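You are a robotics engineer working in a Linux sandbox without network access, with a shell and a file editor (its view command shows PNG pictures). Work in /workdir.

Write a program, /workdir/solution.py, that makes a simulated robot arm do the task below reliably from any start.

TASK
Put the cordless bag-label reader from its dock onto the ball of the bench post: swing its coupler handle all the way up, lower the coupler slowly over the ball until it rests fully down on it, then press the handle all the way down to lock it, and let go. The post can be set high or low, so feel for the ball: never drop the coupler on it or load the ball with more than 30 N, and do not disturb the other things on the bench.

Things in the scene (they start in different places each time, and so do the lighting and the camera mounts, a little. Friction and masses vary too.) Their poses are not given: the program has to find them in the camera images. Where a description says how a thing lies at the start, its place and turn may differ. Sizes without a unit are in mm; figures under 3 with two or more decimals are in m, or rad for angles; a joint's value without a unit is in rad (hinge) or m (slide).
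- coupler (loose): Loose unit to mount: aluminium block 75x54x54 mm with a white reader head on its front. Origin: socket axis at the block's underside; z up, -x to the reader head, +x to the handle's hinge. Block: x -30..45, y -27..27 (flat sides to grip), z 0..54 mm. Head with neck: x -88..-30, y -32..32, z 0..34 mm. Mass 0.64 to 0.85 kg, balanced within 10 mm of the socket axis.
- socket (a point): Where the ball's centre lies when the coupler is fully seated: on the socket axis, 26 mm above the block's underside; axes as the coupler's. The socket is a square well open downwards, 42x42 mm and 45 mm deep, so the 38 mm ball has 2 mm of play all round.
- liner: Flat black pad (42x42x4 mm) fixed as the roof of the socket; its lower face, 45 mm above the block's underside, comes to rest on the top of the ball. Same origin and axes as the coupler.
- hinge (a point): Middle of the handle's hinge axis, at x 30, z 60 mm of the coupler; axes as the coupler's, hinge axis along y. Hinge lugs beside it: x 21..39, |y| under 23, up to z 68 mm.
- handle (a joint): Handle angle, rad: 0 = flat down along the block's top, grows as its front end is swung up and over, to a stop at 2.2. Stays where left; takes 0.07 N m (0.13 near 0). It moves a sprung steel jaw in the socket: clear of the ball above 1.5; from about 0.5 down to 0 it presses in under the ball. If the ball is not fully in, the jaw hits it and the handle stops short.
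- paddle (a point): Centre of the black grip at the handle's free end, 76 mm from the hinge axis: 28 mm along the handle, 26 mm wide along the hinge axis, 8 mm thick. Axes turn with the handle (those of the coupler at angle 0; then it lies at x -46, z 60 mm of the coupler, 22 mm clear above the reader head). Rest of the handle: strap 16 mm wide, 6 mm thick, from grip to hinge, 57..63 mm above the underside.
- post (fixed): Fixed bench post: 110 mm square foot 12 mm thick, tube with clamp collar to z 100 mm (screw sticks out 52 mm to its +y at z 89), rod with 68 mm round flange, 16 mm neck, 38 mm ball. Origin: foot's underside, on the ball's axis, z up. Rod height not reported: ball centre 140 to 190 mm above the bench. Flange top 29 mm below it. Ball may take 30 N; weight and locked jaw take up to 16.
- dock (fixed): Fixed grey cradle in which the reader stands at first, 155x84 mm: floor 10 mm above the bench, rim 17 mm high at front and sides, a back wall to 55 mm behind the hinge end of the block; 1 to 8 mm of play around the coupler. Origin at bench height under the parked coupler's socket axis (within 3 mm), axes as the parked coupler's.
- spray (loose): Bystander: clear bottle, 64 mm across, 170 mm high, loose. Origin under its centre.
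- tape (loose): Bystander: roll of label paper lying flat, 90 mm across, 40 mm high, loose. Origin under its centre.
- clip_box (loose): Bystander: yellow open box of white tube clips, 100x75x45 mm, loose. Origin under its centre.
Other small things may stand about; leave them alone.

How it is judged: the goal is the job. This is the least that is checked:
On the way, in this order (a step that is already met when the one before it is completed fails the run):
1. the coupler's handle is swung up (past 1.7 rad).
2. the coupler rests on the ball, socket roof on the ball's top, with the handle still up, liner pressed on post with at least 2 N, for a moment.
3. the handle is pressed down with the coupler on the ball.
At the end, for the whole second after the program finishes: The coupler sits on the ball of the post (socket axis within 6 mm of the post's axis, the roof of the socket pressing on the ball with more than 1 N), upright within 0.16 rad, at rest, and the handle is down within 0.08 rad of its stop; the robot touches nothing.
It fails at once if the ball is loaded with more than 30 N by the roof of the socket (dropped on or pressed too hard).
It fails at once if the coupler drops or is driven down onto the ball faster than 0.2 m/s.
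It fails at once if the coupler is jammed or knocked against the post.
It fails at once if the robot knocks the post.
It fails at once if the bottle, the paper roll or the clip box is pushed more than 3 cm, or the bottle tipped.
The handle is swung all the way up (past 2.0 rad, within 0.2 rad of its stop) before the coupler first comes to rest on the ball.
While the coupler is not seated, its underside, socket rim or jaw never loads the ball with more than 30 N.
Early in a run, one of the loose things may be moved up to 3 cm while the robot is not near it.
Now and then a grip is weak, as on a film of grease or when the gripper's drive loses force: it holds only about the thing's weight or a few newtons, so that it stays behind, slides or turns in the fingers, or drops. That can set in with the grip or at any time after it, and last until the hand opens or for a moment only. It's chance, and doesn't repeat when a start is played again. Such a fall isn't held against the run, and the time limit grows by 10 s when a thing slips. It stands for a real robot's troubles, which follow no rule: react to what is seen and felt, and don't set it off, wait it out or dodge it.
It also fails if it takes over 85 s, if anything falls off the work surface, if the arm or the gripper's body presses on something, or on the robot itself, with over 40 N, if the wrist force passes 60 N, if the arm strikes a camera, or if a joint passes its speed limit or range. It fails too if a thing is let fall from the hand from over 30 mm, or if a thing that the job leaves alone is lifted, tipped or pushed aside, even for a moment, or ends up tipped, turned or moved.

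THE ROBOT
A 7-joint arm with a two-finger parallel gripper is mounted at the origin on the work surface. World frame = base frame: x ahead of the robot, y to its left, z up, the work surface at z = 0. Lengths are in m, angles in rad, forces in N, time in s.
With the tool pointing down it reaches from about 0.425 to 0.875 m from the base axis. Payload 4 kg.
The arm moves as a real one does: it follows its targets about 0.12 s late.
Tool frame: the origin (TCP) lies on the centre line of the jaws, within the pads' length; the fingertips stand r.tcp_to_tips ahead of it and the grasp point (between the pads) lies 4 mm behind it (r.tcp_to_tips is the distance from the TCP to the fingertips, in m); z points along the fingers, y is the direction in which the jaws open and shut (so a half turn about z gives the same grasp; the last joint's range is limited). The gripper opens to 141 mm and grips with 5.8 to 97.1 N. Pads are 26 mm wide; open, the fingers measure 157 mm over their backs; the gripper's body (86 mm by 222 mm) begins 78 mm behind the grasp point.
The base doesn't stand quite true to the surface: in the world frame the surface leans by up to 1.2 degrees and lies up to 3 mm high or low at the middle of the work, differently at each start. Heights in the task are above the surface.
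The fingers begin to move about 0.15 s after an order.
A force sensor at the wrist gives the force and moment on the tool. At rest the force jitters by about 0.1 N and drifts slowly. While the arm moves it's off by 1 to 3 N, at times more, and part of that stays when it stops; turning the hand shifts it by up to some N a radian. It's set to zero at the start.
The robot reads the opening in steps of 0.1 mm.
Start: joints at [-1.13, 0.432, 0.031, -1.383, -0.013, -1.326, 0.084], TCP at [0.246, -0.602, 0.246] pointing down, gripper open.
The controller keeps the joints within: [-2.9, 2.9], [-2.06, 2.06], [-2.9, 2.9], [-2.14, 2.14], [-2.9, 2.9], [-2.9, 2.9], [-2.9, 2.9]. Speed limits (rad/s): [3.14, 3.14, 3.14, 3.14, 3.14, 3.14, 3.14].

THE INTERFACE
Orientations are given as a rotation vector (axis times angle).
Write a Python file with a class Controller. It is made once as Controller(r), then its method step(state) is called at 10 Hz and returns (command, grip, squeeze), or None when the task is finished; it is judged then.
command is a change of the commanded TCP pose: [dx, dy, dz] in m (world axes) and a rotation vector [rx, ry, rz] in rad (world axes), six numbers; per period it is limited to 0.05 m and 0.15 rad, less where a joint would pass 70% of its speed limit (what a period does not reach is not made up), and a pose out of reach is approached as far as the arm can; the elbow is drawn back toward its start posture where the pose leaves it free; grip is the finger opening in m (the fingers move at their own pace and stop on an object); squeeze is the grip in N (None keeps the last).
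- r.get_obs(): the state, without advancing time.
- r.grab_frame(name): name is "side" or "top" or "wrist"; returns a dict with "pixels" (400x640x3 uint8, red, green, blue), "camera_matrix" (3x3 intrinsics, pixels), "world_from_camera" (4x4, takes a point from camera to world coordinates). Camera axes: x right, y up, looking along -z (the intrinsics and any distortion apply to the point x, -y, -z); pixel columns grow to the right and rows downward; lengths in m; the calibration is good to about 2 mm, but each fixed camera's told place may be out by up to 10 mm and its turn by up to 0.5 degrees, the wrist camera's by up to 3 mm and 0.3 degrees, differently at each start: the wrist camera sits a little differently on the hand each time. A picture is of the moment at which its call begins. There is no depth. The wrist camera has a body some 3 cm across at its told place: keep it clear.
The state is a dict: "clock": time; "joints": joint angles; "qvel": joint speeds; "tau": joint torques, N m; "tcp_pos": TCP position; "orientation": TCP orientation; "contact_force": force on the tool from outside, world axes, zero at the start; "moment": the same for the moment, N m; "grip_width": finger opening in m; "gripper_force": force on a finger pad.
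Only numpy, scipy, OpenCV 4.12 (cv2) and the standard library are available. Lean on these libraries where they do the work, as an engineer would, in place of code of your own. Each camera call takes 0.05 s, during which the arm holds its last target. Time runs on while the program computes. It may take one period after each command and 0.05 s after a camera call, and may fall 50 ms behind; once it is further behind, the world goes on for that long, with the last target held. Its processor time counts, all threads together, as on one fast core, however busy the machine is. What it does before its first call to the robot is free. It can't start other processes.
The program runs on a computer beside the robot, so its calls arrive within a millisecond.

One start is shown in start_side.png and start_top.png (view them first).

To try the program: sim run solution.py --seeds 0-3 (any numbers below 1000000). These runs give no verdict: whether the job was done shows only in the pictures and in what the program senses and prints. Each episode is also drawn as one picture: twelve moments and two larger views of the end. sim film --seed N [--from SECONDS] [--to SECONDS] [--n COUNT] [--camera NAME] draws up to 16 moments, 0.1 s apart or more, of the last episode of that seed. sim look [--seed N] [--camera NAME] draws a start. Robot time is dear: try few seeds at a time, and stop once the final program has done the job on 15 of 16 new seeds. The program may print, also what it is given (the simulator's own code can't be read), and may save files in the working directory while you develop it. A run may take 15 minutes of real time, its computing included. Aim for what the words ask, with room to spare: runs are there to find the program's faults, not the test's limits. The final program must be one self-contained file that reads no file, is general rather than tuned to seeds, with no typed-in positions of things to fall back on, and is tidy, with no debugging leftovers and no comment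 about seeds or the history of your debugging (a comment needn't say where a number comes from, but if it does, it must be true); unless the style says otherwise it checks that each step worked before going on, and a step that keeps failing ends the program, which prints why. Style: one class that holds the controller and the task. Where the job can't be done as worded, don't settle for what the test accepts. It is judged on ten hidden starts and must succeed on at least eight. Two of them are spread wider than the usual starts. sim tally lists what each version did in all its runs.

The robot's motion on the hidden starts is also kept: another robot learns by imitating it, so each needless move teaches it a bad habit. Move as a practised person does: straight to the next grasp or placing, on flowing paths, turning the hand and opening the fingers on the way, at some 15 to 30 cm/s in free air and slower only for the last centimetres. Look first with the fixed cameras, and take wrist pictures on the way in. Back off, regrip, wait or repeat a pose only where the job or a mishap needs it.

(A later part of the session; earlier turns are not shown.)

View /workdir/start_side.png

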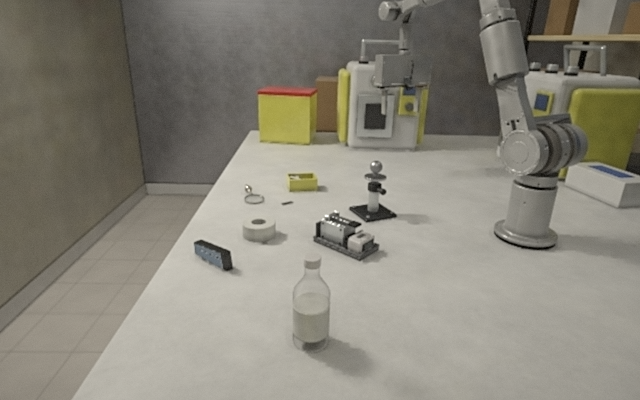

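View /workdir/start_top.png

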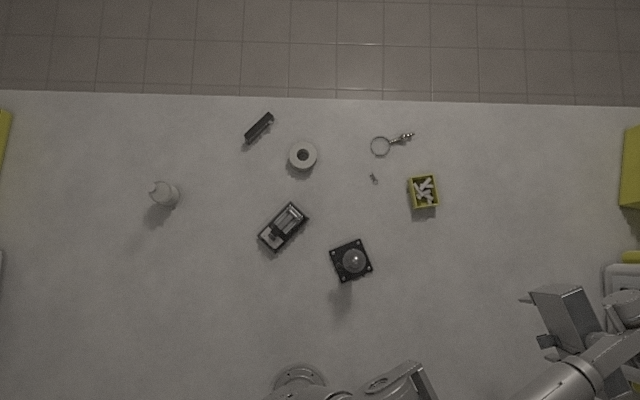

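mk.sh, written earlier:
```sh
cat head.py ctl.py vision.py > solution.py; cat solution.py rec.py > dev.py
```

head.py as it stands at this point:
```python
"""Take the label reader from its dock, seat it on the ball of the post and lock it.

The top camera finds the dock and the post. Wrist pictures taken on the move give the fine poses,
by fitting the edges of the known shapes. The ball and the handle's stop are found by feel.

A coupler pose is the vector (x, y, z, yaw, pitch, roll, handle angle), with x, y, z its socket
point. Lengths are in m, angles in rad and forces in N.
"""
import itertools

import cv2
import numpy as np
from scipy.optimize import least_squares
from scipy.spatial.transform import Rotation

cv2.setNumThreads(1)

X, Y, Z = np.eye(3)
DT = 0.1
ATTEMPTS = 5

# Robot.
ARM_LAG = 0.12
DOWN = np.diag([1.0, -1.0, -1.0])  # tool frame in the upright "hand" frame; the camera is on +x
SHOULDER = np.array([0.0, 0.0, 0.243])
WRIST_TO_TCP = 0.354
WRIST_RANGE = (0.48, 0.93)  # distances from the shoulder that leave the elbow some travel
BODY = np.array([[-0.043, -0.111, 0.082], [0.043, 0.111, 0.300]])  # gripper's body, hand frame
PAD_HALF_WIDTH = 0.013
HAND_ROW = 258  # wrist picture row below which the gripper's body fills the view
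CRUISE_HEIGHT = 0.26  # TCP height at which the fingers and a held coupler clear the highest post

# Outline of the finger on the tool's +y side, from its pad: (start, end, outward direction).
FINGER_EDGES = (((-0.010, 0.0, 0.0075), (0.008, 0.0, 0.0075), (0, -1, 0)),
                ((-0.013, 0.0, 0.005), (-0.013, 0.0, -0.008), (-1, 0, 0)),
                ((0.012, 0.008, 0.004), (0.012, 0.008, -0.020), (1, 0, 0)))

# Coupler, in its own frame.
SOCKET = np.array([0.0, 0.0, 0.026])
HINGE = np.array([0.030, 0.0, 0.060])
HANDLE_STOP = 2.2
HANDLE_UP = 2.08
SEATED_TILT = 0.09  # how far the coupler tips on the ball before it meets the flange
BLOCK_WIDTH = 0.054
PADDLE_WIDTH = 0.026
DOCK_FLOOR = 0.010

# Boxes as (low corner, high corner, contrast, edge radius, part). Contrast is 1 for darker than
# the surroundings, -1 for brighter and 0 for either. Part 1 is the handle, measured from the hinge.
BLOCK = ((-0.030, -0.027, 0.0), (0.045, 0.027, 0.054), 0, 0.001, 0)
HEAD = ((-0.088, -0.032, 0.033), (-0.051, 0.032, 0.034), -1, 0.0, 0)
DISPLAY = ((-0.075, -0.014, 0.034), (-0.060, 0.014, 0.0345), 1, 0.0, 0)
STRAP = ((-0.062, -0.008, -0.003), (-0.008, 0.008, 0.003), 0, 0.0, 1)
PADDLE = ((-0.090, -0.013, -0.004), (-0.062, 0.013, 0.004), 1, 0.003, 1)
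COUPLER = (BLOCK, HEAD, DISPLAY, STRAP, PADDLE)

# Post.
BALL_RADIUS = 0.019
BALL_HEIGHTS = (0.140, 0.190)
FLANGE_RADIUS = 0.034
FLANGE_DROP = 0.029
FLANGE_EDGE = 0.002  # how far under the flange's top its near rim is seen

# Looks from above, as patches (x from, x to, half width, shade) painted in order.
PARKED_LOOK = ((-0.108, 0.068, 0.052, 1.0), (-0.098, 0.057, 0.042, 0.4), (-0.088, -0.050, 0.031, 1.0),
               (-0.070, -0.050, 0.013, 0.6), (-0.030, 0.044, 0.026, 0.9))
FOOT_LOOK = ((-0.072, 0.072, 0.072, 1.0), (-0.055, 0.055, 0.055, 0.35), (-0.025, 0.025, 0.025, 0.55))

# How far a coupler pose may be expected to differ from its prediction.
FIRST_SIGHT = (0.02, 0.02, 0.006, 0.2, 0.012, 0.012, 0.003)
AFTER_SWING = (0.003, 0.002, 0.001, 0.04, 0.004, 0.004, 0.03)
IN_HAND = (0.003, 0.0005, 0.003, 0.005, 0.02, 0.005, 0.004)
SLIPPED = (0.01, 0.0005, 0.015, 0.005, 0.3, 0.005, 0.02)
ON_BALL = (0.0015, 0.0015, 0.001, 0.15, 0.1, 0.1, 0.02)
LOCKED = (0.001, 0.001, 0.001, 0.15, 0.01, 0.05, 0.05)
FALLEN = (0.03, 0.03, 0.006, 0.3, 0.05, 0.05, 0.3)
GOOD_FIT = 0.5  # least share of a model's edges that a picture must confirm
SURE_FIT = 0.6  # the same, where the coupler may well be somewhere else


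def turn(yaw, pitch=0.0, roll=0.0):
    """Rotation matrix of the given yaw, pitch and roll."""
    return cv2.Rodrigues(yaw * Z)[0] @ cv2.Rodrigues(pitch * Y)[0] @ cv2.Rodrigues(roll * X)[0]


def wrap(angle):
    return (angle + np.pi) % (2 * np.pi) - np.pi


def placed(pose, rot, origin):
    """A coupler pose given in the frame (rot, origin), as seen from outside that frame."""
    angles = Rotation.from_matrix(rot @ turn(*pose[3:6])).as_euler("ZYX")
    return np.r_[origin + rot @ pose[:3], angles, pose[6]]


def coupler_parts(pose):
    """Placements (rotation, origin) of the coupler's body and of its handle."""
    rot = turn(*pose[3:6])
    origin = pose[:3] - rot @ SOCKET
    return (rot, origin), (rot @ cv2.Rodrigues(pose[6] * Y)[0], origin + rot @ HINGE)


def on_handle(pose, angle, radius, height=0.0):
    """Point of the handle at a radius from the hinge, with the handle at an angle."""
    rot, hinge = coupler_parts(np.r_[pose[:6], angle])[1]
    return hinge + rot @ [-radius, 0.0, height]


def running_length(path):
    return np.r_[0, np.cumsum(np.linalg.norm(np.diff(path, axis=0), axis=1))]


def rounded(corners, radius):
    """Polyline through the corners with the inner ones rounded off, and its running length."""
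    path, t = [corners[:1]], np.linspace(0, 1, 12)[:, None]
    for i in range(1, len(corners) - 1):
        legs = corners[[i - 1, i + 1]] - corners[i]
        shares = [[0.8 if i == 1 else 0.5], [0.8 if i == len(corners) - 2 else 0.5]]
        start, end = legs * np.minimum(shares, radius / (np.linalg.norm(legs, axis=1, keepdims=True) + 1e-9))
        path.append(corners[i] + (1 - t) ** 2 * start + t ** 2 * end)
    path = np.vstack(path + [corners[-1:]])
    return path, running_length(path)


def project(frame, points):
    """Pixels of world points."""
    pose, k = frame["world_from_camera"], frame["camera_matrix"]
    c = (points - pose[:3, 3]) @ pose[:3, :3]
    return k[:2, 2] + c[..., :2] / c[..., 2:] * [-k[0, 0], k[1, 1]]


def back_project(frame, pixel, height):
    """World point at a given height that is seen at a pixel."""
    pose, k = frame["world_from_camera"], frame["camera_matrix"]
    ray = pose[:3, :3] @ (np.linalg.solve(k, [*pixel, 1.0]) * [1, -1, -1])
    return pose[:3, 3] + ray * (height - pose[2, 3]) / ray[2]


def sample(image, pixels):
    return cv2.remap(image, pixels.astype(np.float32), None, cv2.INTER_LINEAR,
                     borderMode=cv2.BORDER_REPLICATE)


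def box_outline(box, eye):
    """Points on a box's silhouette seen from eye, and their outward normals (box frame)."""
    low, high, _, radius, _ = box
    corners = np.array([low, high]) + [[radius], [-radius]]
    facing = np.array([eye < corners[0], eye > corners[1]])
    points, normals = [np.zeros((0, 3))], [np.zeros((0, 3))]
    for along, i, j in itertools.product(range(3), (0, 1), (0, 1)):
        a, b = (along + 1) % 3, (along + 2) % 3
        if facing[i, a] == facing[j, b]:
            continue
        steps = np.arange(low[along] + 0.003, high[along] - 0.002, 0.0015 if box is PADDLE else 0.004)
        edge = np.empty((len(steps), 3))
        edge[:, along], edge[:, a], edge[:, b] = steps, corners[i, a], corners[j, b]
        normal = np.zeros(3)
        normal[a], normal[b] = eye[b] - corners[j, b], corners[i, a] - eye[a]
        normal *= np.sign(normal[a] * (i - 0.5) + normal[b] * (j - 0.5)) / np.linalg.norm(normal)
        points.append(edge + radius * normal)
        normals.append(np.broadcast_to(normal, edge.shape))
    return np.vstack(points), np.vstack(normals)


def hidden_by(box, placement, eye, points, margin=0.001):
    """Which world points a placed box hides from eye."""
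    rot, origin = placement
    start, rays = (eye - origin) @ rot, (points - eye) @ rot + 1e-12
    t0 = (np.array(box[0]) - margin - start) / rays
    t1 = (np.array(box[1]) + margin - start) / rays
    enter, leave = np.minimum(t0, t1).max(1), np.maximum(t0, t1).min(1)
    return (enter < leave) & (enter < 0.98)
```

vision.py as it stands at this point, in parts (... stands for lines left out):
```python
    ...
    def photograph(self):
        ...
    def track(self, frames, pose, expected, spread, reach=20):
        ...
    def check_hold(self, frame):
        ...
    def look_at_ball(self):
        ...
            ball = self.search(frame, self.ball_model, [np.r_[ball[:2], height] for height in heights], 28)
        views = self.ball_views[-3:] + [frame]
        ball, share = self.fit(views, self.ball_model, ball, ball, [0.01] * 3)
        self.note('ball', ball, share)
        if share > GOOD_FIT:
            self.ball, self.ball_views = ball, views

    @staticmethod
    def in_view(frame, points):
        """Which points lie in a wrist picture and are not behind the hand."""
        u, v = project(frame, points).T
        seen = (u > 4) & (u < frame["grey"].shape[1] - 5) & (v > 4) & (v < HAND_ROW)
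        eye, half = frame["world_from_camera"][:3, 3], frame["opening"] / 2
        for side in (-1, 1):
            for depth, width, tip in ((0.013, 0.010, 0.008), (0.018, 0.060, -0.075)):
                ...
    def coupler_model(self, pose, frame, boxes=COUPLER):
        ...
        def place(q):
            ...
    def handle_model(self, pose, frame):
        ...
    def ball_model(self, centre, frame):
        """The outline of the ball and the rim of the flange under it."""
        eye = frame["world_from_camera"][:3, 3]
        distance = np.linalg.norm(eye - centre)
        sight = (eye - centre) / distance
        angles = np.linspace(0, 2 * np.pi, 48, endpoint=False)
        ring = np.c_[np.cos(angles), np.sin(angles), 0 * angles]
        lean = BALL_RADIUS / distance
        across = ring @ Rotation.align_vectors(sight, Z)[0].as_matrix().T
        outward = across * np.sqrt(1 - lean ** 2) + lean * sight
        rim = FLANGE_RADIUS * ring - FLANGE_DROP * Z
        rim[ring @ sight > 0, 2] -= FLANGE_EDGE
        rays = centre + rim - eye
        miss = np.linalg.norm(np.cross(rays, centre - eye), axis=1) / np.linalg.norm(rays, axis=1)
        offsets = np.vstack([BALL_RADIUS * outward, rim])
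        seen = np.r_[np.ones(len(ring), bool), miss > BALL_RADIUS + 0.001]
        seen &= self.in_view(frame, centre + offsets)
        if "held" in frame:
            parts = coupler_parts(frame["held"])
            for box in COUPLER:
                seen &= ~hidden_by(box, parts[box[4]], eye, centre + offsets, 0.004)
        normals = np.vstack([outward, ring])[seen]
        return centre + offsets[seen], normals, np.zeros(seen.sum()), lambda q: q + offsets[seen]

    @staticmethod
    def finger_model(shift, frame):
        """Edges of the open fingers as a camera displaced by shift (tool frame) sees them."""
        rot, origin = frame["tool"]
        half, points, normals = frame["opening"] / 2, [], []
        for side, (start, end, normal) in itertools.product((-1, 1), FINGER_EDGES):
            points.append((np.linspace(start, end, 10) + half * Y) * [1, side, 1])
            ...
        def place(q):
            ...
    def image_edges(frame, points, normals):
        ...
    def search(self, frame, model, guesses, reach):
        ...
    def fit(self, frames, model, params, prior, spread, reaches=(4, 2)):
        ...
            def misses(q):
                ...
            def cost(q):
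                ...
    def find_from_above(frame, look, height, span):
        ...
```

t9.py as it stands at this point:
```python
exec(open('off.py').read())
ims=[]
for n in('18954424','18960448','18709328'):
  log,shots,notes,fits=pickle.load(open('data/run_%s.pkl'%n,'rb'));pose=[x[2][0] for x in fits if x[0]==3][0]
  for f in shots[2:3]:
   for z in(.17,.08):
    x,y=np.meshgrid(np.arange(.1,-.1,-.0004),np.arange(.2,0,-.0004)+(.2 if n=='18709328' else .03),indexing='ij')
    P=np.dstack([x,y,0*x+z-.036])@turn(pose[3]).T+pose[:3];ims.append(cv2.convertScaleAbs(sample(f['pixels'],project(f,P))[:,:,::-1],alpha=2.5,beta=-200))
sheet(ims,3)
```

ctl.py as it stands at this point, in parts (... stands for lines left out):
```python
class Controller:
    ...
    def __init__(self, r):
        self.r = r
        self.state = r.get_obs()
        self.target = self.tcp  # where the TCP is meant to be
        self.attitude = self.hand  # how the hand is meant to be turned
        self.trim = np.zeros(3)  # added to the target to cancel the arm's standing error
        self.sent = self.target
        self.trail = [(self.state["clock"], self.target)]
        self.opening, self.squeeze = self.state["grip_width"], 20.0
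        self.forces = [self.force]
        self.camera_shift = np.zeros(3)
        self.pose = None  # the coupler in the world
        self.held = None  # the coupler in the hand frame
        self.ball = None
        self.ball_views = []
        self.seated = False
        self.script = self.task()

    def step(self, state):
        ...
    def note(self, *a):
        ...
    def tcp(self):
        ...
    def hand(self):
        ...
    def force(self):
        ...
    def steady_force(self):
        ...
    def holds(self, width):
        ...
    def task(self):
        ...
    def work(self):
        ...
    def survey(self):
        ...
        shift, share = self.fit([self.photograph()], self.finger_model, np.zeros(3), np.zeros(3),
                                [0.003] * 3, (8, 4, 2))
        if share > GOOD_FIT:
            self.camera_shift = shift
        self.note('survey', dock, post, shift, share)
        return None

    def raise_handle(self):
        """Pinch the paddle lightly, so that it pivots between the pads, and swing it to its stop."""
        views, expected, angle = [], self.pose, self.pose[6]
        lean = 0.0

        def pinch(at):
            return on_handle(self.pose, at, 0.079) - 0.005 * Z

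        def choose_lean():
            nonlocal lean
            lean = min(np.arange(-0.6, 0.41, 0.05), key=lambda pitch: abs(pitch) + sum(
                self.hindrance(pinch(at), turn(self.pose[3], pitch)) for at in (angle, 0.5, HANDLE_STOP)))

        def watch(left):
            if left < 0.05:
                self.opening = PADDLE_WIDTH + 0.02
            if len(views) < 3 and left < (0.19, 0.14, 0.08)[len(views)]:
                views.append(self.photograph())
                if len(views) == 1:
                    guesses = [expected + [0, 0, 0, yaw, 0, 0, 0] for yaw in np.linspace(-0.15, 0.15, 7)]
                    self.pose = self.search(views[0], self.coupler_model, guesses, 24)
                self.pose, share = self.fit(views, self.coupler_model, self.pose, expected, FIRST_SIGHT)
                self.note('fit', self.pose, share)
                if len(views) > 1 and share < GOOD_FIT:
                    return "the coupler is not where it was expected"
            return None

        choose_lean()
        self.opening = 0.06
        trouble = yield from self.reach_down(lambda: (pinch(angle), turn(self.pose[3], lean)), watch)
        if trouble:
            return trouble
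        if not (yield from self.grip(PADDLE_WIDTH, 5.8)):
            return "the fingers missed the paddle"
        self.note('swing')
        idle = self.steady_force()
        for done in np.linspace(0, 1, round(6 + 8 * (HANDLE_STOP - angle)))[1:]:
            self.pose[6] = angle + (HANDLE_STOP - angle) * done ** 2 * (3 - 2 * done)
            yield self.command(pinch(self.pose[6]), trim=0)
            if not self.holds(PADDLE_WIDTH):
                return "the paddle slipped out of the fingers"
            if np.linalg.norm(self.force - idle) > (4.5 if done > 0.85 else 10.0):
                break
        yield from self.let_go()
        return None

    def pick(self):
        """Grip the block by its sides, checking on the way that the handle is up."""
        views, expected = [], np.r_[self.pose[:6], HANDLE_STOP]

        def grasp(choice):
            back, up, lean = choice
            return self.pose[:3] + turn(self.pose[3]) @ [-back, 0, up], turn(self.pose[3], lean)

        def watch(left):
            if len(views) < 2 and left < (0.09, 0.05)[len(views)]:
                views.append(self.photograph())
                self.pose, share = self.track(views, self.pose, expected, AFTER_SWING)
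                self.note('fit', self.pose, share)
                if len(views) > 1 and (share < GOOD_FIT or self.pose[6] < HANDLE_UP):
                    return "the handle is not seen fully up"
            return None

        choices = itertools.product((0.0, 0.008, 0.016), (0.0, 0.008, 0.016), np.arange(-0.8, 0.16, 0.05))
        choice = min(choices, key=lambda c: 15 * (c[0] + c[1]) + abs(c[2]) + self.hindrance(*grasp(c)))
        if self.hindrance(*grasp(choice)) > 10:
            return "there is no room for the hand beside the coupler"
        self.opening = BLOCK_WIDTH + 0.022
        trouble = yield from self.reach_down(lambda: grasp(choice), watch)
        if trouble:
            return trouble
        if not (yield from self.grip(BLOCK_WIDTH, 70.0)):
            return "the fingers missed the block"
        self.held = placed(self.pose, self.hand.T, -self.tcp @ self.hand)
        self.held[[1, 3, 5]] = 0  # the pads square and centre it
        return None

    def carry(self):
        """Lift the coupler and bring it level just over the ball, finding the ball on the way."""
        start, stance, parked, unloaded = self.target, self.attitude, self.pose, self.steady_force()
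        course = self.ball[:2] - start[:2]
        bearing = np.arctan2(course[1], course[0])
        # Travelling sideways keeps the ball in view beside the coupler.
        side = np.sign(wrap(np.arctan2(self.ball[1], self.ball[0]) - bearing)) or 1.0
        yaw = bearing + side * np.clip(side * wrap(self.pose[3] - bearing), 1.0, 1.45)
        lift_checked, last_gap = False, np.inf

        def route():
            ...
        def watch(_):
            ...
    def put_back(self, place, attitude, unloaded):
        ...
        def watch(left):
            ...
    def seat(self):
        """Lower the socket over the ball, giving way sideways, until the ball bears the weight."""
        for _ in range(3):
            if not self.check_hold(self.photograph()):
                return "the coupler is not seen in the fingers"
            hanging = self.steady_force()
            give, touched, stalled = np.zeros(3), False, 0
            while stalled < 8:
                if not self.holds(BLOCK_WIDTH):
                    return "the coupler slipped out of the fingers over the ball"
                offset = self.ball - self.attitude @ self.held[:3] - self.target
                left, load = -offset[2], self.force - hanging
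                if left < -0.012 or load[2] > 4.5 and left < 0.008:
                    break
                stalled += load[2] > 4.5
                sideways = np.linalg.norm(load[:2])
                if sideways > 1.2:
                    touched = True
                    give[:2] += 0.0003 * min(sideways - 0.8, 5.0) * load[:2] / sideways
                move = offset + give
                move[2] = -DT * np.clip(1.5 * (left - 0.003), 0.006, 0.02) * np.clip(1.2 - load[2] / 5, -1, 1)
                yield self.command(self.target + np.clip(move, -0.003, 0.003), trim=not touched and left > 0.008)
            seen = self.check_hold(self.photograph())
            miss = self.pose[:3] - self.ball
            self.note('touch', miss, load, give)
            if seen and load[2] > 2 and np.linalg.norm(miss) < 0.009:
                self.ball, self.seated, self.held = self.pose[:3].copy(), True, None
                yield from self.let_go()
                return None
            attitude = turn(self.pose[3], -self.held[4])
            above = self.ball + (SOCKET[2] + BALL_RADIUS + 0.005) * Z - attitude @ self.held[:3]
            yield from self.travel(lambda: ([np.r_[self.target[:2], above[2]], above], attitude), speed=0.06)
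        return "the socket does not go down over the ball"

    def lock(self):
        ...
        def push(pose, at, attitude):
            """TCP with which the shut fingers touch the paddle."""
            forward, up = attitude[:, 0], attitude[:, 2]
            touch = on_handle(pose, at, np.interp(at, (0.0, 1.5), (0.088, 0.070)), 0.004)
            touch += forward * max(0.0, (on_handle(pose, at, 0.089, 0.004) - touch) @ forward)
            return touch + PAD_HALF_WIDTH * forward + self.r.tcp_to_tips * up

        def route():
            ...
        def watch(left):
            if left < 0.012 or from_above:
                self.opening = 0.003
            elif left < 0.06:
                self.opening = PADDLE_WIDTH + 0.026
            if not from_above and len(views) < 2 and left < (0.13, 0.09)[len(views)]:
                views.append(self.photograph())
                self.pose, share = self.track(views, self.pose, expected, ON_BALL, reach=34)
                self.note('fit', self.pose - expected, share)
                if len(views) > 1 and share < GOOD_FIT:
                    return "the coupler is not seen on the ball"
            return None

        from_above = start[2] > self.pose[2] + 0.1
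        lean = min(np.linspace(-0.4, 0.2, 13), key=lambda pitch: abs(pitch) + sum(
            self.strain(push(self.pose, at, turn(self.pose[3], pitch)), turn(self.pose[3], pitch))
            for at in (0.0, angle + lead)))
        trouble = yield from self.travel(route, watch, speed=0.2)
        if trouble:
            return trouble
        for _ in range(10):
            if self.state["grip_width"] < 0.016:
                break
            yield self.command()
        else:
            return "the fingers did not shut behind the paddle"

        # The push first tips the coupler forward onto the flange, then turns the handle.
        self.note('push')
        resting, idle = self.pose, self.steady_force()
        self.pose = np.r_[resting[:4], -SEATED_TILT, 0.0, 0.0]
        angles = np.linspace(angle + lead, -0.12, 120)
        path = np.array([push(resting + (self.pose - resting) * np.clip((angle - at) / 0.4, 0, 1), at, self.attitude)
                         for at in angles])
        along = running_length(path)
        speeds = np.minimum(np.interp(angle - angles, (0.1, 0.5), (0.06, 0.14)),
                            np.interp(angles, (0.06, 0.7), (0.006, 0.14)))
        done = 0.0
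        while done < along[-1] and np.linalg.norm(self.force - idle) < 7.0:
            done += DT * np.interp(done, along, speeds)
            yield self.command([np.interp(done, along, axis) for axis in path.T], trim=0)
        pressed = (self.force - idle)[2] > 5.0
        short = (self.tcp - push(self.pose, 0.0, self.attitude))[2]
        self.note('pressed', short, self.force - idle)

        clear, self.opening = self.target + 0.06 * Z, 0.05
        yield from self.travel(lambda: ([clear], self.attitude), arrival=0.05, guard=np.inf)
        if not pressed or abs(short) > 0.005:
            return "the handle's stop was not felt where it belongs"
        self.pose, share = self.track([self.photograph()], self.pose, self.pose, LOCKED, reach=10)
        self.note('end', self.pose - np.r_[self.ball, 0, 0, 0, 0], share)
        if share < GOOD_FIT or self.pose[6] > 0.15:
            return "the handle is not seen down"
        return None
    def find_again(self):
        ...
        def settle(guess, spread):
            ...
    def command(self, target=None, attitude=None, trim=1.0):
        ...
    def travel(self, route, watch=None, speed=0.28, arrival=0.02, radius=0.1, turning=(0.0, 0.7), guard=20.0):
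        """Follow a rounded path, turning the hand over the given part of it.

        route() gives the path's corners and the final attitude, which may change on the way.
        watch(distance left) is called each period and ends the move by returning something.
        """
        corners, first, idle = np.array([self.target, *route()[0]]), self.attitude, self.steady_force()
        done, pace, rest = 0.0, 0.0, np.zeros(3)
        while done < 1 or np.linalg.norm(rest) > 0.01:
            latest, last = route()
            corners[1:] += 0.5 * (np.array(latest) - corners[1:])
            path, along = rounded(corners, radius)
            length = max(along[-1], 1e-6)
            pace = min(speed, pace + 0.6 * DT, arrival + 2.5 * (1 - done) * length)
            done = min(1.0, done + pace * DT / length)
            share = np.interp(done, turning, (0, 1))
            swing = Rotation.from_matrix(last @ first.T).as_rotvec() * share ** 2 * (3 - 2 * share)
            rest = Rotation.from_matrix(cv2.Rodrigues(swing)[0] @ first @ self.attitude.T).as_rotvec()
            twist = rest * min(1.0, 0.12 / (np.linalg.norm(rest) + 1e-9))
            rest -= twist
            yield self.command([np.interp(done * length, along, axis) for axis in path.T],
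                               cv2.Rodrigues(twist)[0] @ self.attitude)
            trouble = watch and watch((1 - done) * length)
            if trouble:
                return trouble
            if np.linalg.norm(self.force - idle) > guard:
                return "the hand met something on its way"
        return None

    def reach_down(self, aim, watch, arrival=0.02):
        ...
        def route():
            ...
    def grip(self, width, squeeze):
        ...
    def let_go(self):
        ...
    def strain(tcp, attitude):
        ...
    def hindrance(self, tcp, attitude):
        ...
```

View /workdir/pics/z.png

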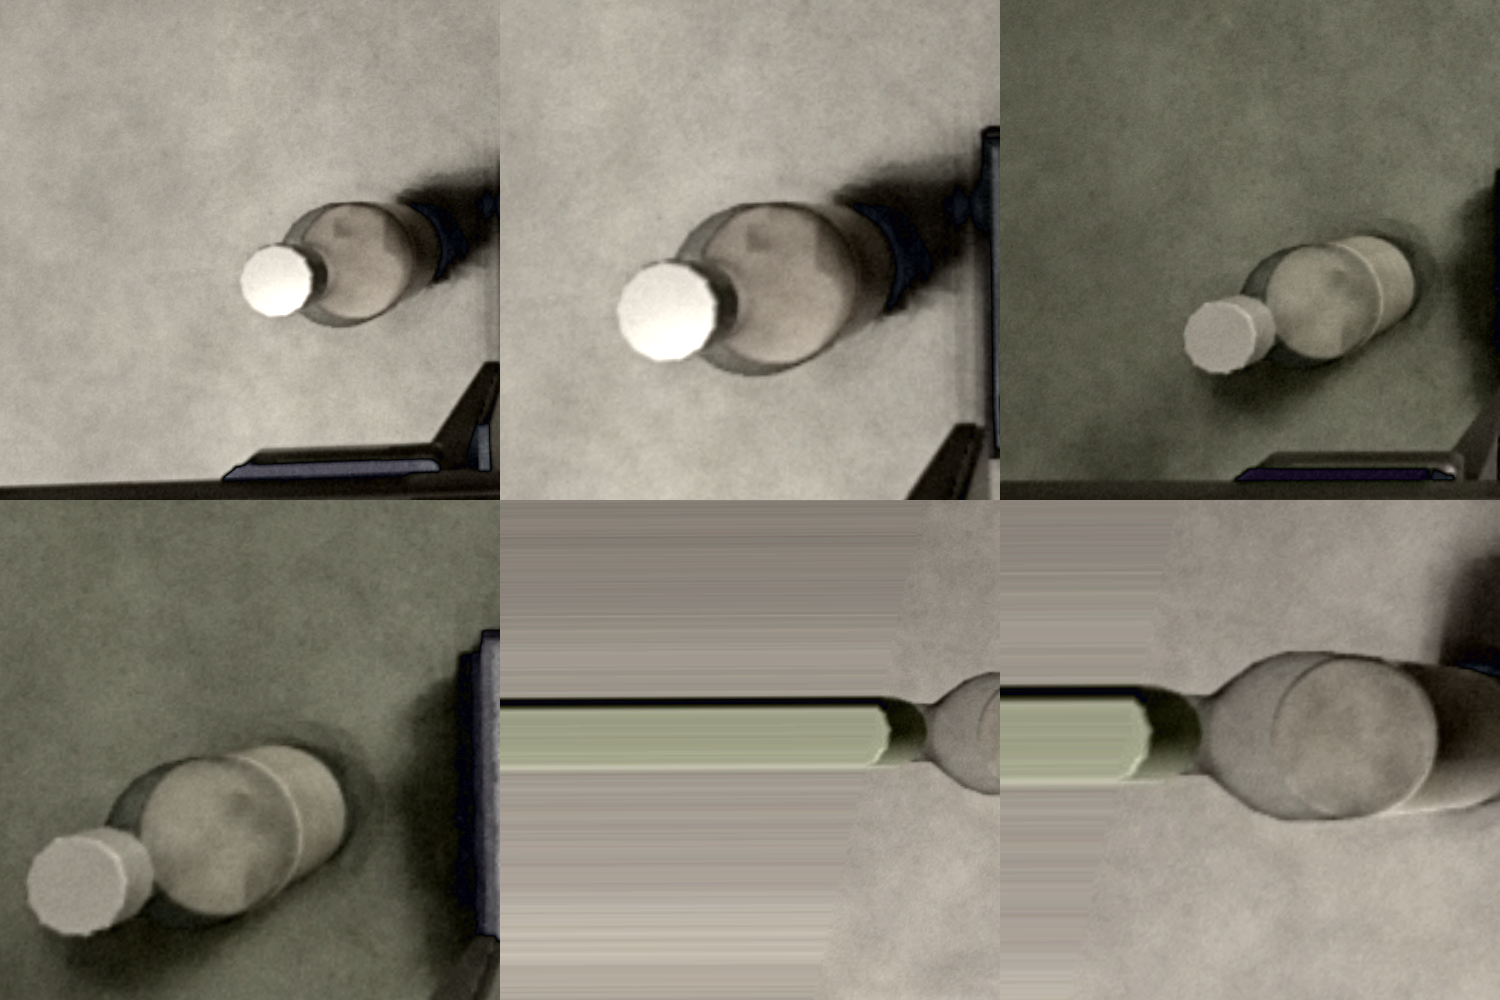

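```bash
cd /workdir; python3 - <<'E'
h=open('head.py').read()
h=h.replace('''# Looks from above''','''# Bottle, as (height, radius): the rings by which it is known, and its outline.
BOTTLE_RINGS = ((0.170, 0.0144), (0.080, 0.0315))
BOTTLE_OUTLINE = ((0.110, 0.032), (0.130, 0.026), (0.150, 0.015), (0.170, 0.015))

# Looks from above''')
h=h.replace('''def placed(''','''def ring(count):
    """Level unit vectors evenly spaced around a circle."""
    angles = np.linspace(0, 2 * np.pi, count, endpoint=False)
    return np.c_[np.cos(angles), np.sin(angles), np.zeros(count)]


def towards(rot, goal, share=1.0, limit=np.pi):
    """A rotation turned a share of the way to another, by no more than limit."""
    step = share * Rotation.from_matrix(goal @ rot.T).as_rotvec()
    return cv2.Rodrigues(step * min(1.0, limit / (np.linalg.norm(step) + 1e-12)))[0] @ rot


def placed(''')
h=h.replace("GOOD_FIT = 0.5 ","GOOD_FIT = 0.4 ").replace("SURE_FIT = 0.6 ","SURE_FIT = 0.55 ")
open('head.py','w').write(h)

v=open('vision.py').read()
v=v.replace('''        angles = np.linspace(0, 2 * np.pi, 48, endpoint=False)
        ring = np.c_[np.cos(angles), np.sin(angles), 0 * angles]
        lean = BALL_RADIUS / distance
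        across = ring @''','''        spokes, lean = ring(48), BALL_RADIUS / distance
        across = spokes @''').replace("FLANGE_RADIUS * ring -","FLANGE_RADIUS * spokes -").replace("rim[ring @","rim[spokes @").replace("len(ring)","len(spokes)").replace("[outward, ring]","[outward, spokes]")
v=v.replace('''    @staticmethod
    def in_view(''','''    def look_for_bottle(self, frame):
        """Note the bottle if it stands where the gripper's body will come down beside the coupler."""
        aside = np.arange(0.085, 0.165, 0.0025)
        x, y = np.meshgrid(np.arange(-0.13, 0.09, 0.0025), np.r_[-aside, aside])
        spots = np.c_[x.ravel(), y.ravel(), np.zeros(x.size)] @ turn(self.pose[3]).T + self.pose[:3]
        spots[:, 2] -= SOCKET[2] + DOCK_FLOOR
        picture = cv2.GaussianBlur(frame["pixels"].astype(np.float32), None, 1.0)
        picture /= np.median(picture[:HAND_ROW:4, ::4])
        match = 1.0
        for height, radius in BOTTLE_RINGS:
            inner, outer = (sample(picture, project(frame, spots[:, None] + height * Z + (radius + gap) * ring(16)))
                            for gap in (-0.002, 0.002))
            step = np.abs(inner - outer) @ np.float32([1, 1, 1]) / 3
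            match = match * np.minimum(step / 0.03, 1).mean(1)
        self.note('bottle', match.max(), x.ravel()[match.argmax()], y.ravel()[match.argmax()])
        if match.max() > BOTTLE_MATCH:
            self.bottle = spots[match.argmax()]

    @staticmethod
    def in_view(''')
open('vision.py','w').write(v)
E
cat > t10.py <<'E'
exec(open('off.py').read());BOTTLE_MATCH=.5
for n in sorted(glob.glob('data/run_*'))[1:]:
  log,shots,notes,fits=pickle.load(open(n,'rb'));c.pose=[x[2][0] for x in fits if x[0]==3][0];print(n)
  for f in shots[1:3]: t=time.process_time();c.look_for_bottle(f);t=time.process_time()-t
  print(t)
# bottles farther off: shift the search window onto them
for n,dy in(('18709328',.17),):
  log,shots,notes,fits=pickle.load(open('data/run_%s.pkl'%n,'rb'));c.pose=[x[2][0] for x in fits if x[0]==3][0];c.pose[1]+=dy;c.look_for_bottle(shots[1])
E
python3 t10.py
```

```text
data/run_18709328.pkl
bottle 0.4702902 0.01000000000000012 0.14750000000000008
bottle 0.4991639 0.012500000000000122 0.15000000000000008
0.046316556000000064
data/run_18715231.pkl
bottle 0.935633 0.04750000000000015 0.14000000000000007
bottle 0.9450325 0.04500000000000015 0.14750000000000008
0.05036241600000002
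data/run_18798855.pkl
bottle 0.9373809 0.04500000000000015 0.14250000000000007
bottle 0.9843728 0.04750000000000015 0.14750000000000008
0.03750688999999996
data/run_18954424.pkl
bottle 0.9172756 -0.0124999999999999 0.11750000000000003
bottle 0.96355337 -0.0124999999999999 0.11750000000000003
0.03901976600000001
data/run_18960448.pkl
bottle 0.96635425 -0.03499999999999992 0.14000000000000007
bottle 0.94878936 -0.03249999999999992 0.14250000000000007
0.03767832400000004
data/run_18961482.pkl
bottle 1.0 0.02250000000000013 -0.14250000000000007
bottle 1.0 0.02250000000000013 -0.13750000000000007
0.05010983400000013
data/run_18966043.pkl
bottle 0.49924988 0.025000000000000133 0.14250000000000007
bottle 0.5316744 0.012500000000000122 0.15000000000000008
0.034091379000000144
bottle 0.8462562 0.030000000000000138 -0.1625000000000001
```

```bash
cd /workdir; python3 - <<'E'
v=open('vision.py').read()
a=v.index("        picture = cv2.GaussianBlur(frame[\"pixels\"]");b=v.index("        self.note('bottle'")
v=v[:a]+'''        picture = cv2.GaussianBlur(frame["pixels"].astype(np.float32), None, 1.0)
        picture /= np.median(picture[:HAND_ROW:4, ::4], axis=(0, 1))
        match = 1.0
        for height, radius in BOTTLE_RINGS:
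            inner, outer = (sample(picture, project(frame, spots[:, None] + height * Z + (radius + gap) * ring(16)))
                            for gap in (-0.0025, 0.002))
            step = np.abs(inner - outer) @ np.full(3, 1 / 3, np.float32)
            pale = (inner[..., 0] > 0.65) & (inner[..., 2] > 0.65)
            match = match * (np.minimum(step / 0.03, 1) * pale).mean(1)
            if height == BOTTLE_RINGS[0][0]:
                match *= np.clip(2 - inner[..., 1].std(1) / 0.04, 0, 1)  # the cap is plain
'''+v[b:]
open('vision.py','w').write(v)
E
cat >> t10.py <<'E'
log,F=pickle.load(open(glob.glob('data/p2_*')[0],'rb'));c.pose=np.array([.552,.135+.17,.031,-.15,0,0,0])
for i in(1,2,6):c.look_for_bottle(ph(F[i]))
E
python3 t10.py
```

```text
data/run_18709328.pkl
bottle 0.39386111 0.007500000000000118 0.14500000000000007
bottle 0.45295796 0.04500000000000015 0.14000000000000007
0.04901106300000002
data/run_18715231.pkl
bottle 0.34782097 0.007500000000000118 0.11250000000000003
bottle 0.34602273 0.0050000000000001155 0.12250000000000004
0.0649995430000001
data/run_18798855.pkl
bottle 0.37337777 0.0050000000000001155 0.11500000000000003
bottle 0.37860113 0.007500000000000118 0.12250000000000004
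0.03830829099999988
data/run_18954424.pkl
bottle 0.8025479 -0.014999999999999902 0.12000000000000004
bottle 0.67444944 -0.014999999999999902 0.12000000000000004
0.03917774899999982
data/run_18960448.pkl
bottle 0.9572857 -0.03499999999999992 0.14250000000000007
bottle 0.92348367 -0.03249999999999992 0.14250000000000007
0.042824713000000125
data/run_18961482.pkl
bottle 0.5874722 -0.002499999999999891 -0.085
bottle 0.45066008 -0.03749999999999992 -0.09250000000000001
0.055324417000000015
data/run_18966043.pkl
bottle 0.4528619 0.015000000000000124 0.13500000000000006
bottle 0.471922 -0.007499999999999896 0.15000000000000008
0.04399352200000006
bottle 0.40623355 -0.05749999999999994 -0.1600000000000001
bottle 0.81243765 0.030000000000000138 0.09250000000000001
bottle 0.77326447 0.030000000000000138 0.09250000000000001
bottle 0.6642229 0.030000000000000138 0.09250000000000001
```

```bash
cd /workdir; python3 - <<'E'
v=open('vision.py').read()
a=v.index("    def look_for_bottle");b=v.index("    @staticmethod\n    def in_view")
v=v[:a]+'''    def look_for_bottle(self, frames):
        """Note the bottle if it stands where the gripper's body will come down beside the coupler."""
        aside = np.arange(0.092, 0.155, 0.003)
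        x, y = np.meshgrid(np.arange(-0.13, 0.09, 0.003), np.r_[-aside, aside])
        spots = np.c_[x.ravel(), y.ravel(), np.zeros(x.size)] @ turn(self.pose[3]).T + self.pose[:3]
        spots[:, 2] -= SOCKET[2] + DOCK_FLOOR

        def ring_match(frame, picture, height, radius):
            inner, outer = (sample(picture, project(frame, spots[:, None] + height * Z + (radius + gap) * ring(16)))
                            for gap in (-0.0025, 0.002))
            step = np.abs(inner - outer) @ np.full(3, 1 / 3, np.float32)
            pale = (inner[..., 0] > 0.65) & (inner[..., 2] > 0.65)
            return (np.minimum(step / 0.03, 1) * pale).mean(1), inner[..., 1].std(1)

        match = 0.0
        for frame in frames:
            picture = cv2.GaussianBlur(frame["pixels"].astype(np.float32), None, 1.0)
            picture /= np.median(picture[:HAND_ROW:4, ::4], axis=(0, 1))
            cap, mottle = ring_match(frame, picture, *BOTTLE_CAP)
            label, _ = ring_match(frame, picture, *BOTTLE_LABEL)
            match += cap * label * np.clip(2 - mottle / 0.04, 0, 1) / len(frames)
        self.note('bottle', match.max(), x.ravel()[match.argmax()], y.ravel()[match.argmax()])
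        if match.max() > 0.55:
            self.bottle = spots[match.argmax()]

'''+v[b:]
open('vision.py','w').write(v)
h=open('head.py').read()
h=h.replace("BOTTLE_RINGS = ((0.170, 0.0144), (0.080, 0.0315))","BOTTLE_CAP = (0.170, 0.0144)\nBOTTLE_LABEL = (0.080, 0.0315)")
h=h.replace("is seen\n\n# Bottle","is seen\nPOST_OUTLINE = ((-0.033, 0.034), (-0.029, 0.034), (0.0, 0.019), (0.015, 0.012))  # (above ball centre, radius)\n\n# Bottle")
h=h.replace("BLOCK_WIDTH =","BLOCK_GRIP = 0.006  # height of the TCP above the socket point in the grip\nBLOCK_WIDTH =")
open('head.py','w').write(h)

s=open('ctl.py').read()
a=s.index("    def raise_handle");b=s.index("    def carry")
s=s[:a]+'''    def raise_handle(self):
        """Pinch the paddle lightly, so that it pivots between the pads, and swing it to its stop."""
        views, expected, angle = [], self.pose, self.pose[6]

        def pinch(at):
            return on_handle(self.pose, at, 0.079) - 0.005 * Z

        def stance():
            return self.choose_stance([pinch(at) for at in (angle, angle + 0.25, HANDLE_STOP)], 0.25)[0]

        def watch(left):
            nonlocal tilt
            if left < 0.05:
                self.opening = PADDLE_WIDTH + 0.02
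            if len(views) < 3 and left < (0.19, 0.14, 0.08)[len(views)]:
                views.append(self.photograph())
                if len(views) == 1:
                    guesses = [expected + [0, 0, 0, yaw, 0, 0, 0] for yaw in np.linspace(-0.15, 0.15, 7)]
                    self.pose = self.search(views[0], self.coupler_model, guesses, 24)
                self.pose, share = self.fit(views, self.coupler_model, self.pose, expected, FIRST_SIGHT)
                self.note('fit', self.pose, share)
                if len(views) == 2:
                    self.look_for_bottle(views)
                    tilt = stance()
                if len(views) > 1 and share < GOOD_FIT:
                    return "the coupler is not where it was expected"
            return None

        tilt, self.opening = stance(), 0.06
        trouble = yield from self.reach_down(lambda: (pinch(angle), turn(self.pose[3], *tilt)), watch)
        if trouble:
            return trouble
        if not (yield from self.grip(PADDLE_WIDTH, 5.8)):
            return "the fingers missed the paddle"
        self.note('swing', tilt)
        idle = self.steady_force()
        for done in np.linspace(0, 1, round(6 + 8 * (HANDLE_STOP - angle)))[1:]:
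            self.pose[6] = angle + (HANDLE_STOP - angle) * done ** 2 * (3 - 2 * done)
            roll = tilt[1] * np.interp(self.pose[6] - angle, (0.25, 0.9), (1, 0))
            yield self.command(pinch(self.pose[6]), turn(self.pose[3], tilt[0], roll), trim=0)
            if not self.holds(PADDLE_WIDTH):
                return "the paddle slipped out of the fingers"
            if np.linalg.norm(self.force - idle) > (4.5 if done > 0.85 else 12.0):
                break
        yield from self.let_go()
        return None

    def pick(self):
        """Grip the block by its sides, checking on the way that the handle is up."""
        views, expected = [], np.r_[self.pose[:6], HANDLE_STOP]

        def grasp():
            return self.pose[:3] + BLOCK_GRIP * turn(*self.pose[3:6])[:, 2]

        def watch(left):
            if len(views) < 2 and left < (0.085, 0.045)[len(views)]:
                views.append(self.photograph())
                self.pose, share = self.track(views, self.pose, expected, AFTER_SWING)
                self.note('fit', self.pose, share)
                if len(views) > 1 and (share < GOOD_FIT or self.pose[6] < HANDLE_UP):
                    return "the handle is not seen fully up"
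            return None

        tilt, cost = self.choose_stance([grasp()], 0.15)
        self.note('stance', tilt, cost)
        if cost > 1000 * CLEARANCE:
            return "there is no room for the hand beside the coupler"
        self.opening = BLOCK_WIDTH + 0.022
        trouble = yield from self.reach_down(lambda: (grasp(), turn(self.pose[3], *tilt)), watch)
        if trouble:
            return trouble
        if tilt[1]:
            # A rolled hand tips the block onto one edge: shut gently and make room for that.
            yield from self.grip(BLOCK_WIDTH + 0.004, 8.0)
            yield self.command(self.target + 0.03 * abs(tilt[1]) * Z, trim=0)
        if not (yield from self.grip(BLOCK_WIDTH, 70.0)):
            return "the fingers missed the block"
        self.held = placed(self.pose, self.hand.T, -self.tcp @ self.hand)
        self.held[[1, 3, 5]] = 0  # the pads square and centre it
        self.held[2] += 0.03 * abs(tilt[1])
        return None

'''+s[b:]
a=s.index("    @staticmethod\n    def strain")
s=s[:a]+'''    @staticmethod
    def strain(tcp, attitude):
        """By how many mm a hand pose is too near or too far for the arm."""
        reach = np.linalg.norm(tcp + WRIST_TO_TCP * attitude[:, 2] - SHOULDER)
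        return 1000 * max(0.0, WRIST_RANGE[0] - reach, reach - WRIST_RANGE[1])

    def choose_stance(self, places, most_lean):
        """Least (pitch, roll) with which the hand reaches the places and clears post and bottle.

        Also returns how many mm of the wanted clearance are still missing.
        """
        ball = self.ball if self.ball_views else np.r_[self.ball[:2], BALL_HEIGHTS[1]]
        outlines = [(ball, POST_OUTLINE)] + [(self.bottle, BOTTLE_OUTLINE)] * (self.bottle is not None)
        obstacles = np.vstack([origin + height * Z + radius * ring(16)
                               for origin, outline in outlines for height, radius in outline])

        def missing(attitude):
            local = (obstacles - np.array(places)[:, None]) @ attitude
            gaps = np.maximum(BODY[0] - local, local - BODY[1])
            gap = np.linalg.norm(np.maximum(gaps, 0), axis=2) + np.minimum(gaps.max(2), 0)
            return 1000 * max(0.0, CLEARANCE - gap.min())

        yaw = self.pose[3]
        pitch = min(0.05 * np.arange(-6, round(most_lean / 0.05) + 1),
                    key=lambda p: abs(p) + sum(self.strain(place, turn(yaw, p)) for place in places))
        roll = min(0.03 * np.arange(-7, 8), key=lambda r: abs(r) + missing(turn(yaw, pitch, r)))
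        return (pitch, roll), missing(turn(yaw, pitch, roll))

'''
s=s.replace("        self.ball_views = []\n","        self.ball_views = []\n        self.bottle = None\n")
a=s.index("        corners, first, idle");b=s.index("            trouble = watch and")
s=s[:a]+'''        corners, last = route()
        corners, first, idle = np.array([self.target, *corners]), self.attitude, self.steady_force()
        done, pace, wanted = 0.0, 0.0, first
        while done < 1 or not np.allclose(wanted, self.attitude, atol=0.01):
            new_corners, new_last = route()
            corners[1:] += 0.5 * (np.array(new_corners) - corners[1:])
            last = towards(last, new_last, 0.4)
            path, along = rounded(corners, radius)
            length = max(along[-1], 1e-6)
            pace = min(speed, pace + 0.6 * DT, arrival + 2.5 * (1 - done) * length)
            done = min(1.0, done + pace * DT / length)
            share = np.interp(done, turning, (0, 1))
            wanted = towards(first, last, share ** 2 * (3 - 2 * share))
            yield self.command([np.interp(done * length, along, axis) for axis in path.T],
                               towards(self.attitude, wanted, limit=0.12))
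'''+s[b:]
s=s.replace("np.interp(at, (0.0, 1.5), (0.088, 0.070))","np.interp(at, (0.0, 1.57, 2.0, 2.35), (0.088, 0.073, 0.064, 0.050))")
s=s.replace("while done < along[-1] and np.linalg.norm(self.force - idle) < 7.0:","limits = np.interp(angles, (0.3, 0.6), (7.0, 12.0))\n        while done < along[-1] and np.linalg.norm(self.force - idle) < np.interp(done, along, limits):")
s=s.replace("        done = 0.0\n        limits = np.interp(angles, (0.3, 0.6), (7.0, 12.0))\n","        limits = np.interp(angles, (0.3, 0.6), (7.0, 12.0))\n        done = 0.0\n")
s=s.replace("self.ball, self.seated, self.held = self.pose[:3].copy(), True, None","self.pose[2] += 0.002  # what hand and liner give under the load\n                self.ball, self.seated, self.held = self.pose[:3].copy(), True, None")
s=s.replace("abs(short) > 0.005","abs(short) > 0.006")
open('ctl.py','w').write(s)
h=open('head.py').read()
h=h.replace("PAD_HALF_WIDTH =","CLEARANCE = 0.008  # kept between that body and the things on the bench\nPAD_HALF_WIDTH =")
open('head.py','w').write(h)
E
sh mk.sh; sim run dev.py --seeds 13-16 | grep -v " held \| fit "
```

```text
seed 13: ran (19.25 s, 0.09 s of it while the program computed)
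  peaks (forces smoothed over 0.04 s; joint_speed as a share of its limit): {'wrist_N': 40.63, 'joint_speed': 0.18}
  printed:
    0.00 survey [ 0.6153  0.2835 -0.2856  0.5365] [ 0.5395 -0.2445  1.2852  0.8315] [-0.0003 -0.002   0.0015] 0.95
    0.00 raise_handle
    3.94 bottle 0.5283267 -0.0129999999999999 0.11900000000000002
    5.44 swing (np.float64(0.0), np.float64(0.0))
    7.94 pick
    7.94 stance (np.float64(0.0), np.float64(0.0)) 0.0
    Trying again: the hand met something on its way.
    8.84 find_again
    10.34 in place [ 0.5997  0.2675  0.0346 -0.3918 -0.0123 -0.0105  2.2061] 0.9018691588785047
    10.34 pick
    10.34 stance (np.float64(0.0), np.float64(0.0)) 0.0
    Trying again: the hand met something on its way.
    11.39 find_again
    12.89 in place [ 0.5991  0.2677  0.0333 -0.392  -0.0035 -0.0099  2.2092] 0.9295774647887324
    12.89 pick
    12.89 stance (np.float64(0.0), np.float64(0.0)) 0.0
    Trying again: the hand met something on its way.
    13.94 find_again
    15.44 in place [ 0.5994  0.2675  0.0336 -0.3915 -0.0096 -0.0106  2.2084] 0.9295774647887324
    15.44 pick
    15.44 stance (np.float64(0.0), np.float64(0.0)) 0.0
    Trying again: the hand met something on its way.
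    16.49 find_again
    17.99 in place [ 0.5996  0.2679  0.0337 -0.3881 -0.0096 -0.0033  2.2086] 0.9061032863849765
    17.99 pick
    17.99 stance (np.float64(0.0), np.float64(0.0)) 0.0
    Stopped: the hand met something on its way.
    data/run_19235102.pkl
seed 14: ran (23.31 s, 0.11 s of it while the program computed)
  peaks (forces smoothed over 0.04 s; joint_speed as a share of its limit): {'wrist_N': 9.66, 'joint_speed': 0.2}
  printed:
    0.00 survey [0.6394 0.1029 0.2856 0.7284] [ 0.617  -0.2432  0.1428  0.7519] [ 0.0009 -0.0009  0.0007] 0.8166666666666667
    0.00 raise_handle
    3.26 bottle 0.40266153 0.07400000000000018 -0.10400000000000001
    4.86 swing (np.float64(0.0), np.float64(0.0))
    7.06 pick
    7.06 stance (np.float64(0.0), np.float64(0.0)) 0.0
    8.96 carry
    10.51 ball [ 0.6207 -0.2542  0.1763] 0.7176470588235294
    10.76 ball [ 0.6208 -0.254   0.1765] 0.7093023255813954
    11.01 ball [ 0.621  -0.2535  0.1773] 0.7022222222222222
    11.86 seat
    16.21 touch [ 0.0001 -0.0003 -0.0018] [-0.3179  1.1857  6.0561] [-0.0001  0.0001  0.    ]
    16.46 lock
    18.06 push
    21.36 pressed 0.003601214876883141 [-0.423   0.6464  8.2141]
    21.96 end [-0.0007  0.0002 -0.0014 -0.2179 -0.0879 -0.0236 -0.0259] 0.5698324022346368
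    The reader is locked on the ball.
    data/run_19243239.pkl
seed 15: ran (23.11 s, 0.11 s of it while the program computed)
  peaks (forces smoothed over 0.04 s; joint_speed as a share of its limit): {'wrist_N': 8.45, 'joint_speed': 0.21}
  printed:
    0.00 survey [ 0.5029 -0.1737 -0.4284  0.7572] [0.5081 0.1838 0.714  0.766 ] [-0.0003  0.0026  0.002 ] 0.9666666666666667
    0.00 raise_handle
    2.26 bottle 0.20484048 -0.121 0.101
    3.86 swing (np.float64(0.0), np.float64(0.0))
    6.36 pick
    6.36 stance (np.float64(0.0), np.float64(0.0)) 0.0
    8.26 carry
    9.81 ball [0.5067 0.1769 0.1898] 0.5232558139534884
    10.06 ball [0.5068 0.1769 0.1896] 0.5988372093023255
    10.31 ball [0.5065 0.1777 0.1882] 0.5992366412213741
    11.16 seat
    15.61 touch [ 0.0002 -0.0001 -0.0031] [-1.2906 -0.6689  6.4429] [ 0.0001 -0.0003  0.    ]
    15.86 lock
    17.46 push
    21.16 pressed 0.0011927856702154127 [-0.3078 -0.5539  7.0289]
    21.76 end [ 0.001  -0.001   0.0002  0.1293 -0.09   -0.0018  0.0088] 0.659217877094972
    The reader is locked on the ball.
    data/run_19251611.pkl
seed 16: ran (23.3 s, 0.1 s of it while the program computed)
  peaks (forces smoothed over 0.04 s; joint_speed as a share of its limit): {'wrist_N': 11.08, 'joint_speed': 0.31}
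  printed:
    0.00 survey [0.6042 0.2176 0.5712 0.6956] [ 0.4718 -0.1214  0.2856  0.7998] [0.0015 0.0001 0.0017] 0.9
    0.00 raise_handle
    3.55 bottle 0.33099192 0.07400000000000018 0.10700000000000001
    5.15 swing (np.float64(0.0), np.float64(0.0))
    7.35 pick
    7.35 stance (np.float64(0.0), np.float64(0.0)) 0.0
    9.25 carry
    10.90 ball [ 0.4789 -0.1148  0.1737] 0.872093023255814
    11.05 ball [ 0.4802 -0.1131  0.1762] 0.9011627906976745
    11.40 ball [ 0.4803 -0.1129  0.1766] 0.868421052631579
    12.25 seat
    16.20 touch [ 0.0001  0.     -0.0006] [-0.8932  0.8799  4.5934] [0. 0. 0.]
    16.45 lock
    18.05 push
    21.35 pressed 0.003159072669125823 [-0.3868 -0.4806  7.9581]
    21.95 end [ 0.0008 -0.0004 -0.0021 -0.5335 -0.0873  0.0044  0.006 ] 0.6201117318435754
    The reader is locked on the ball.
    data/run_19243197.pkl
seed 13 drawn, picture: /workdir/pics/film_40_13.png
seed 14 drawn, picture: /workdir/pics/film_40_14.png
seed 15 drawn, picture: /workdir/pics/film_40_15.png
seed 16 drawn, picture: /workdir/pics/film_40_16.png
4 run
```

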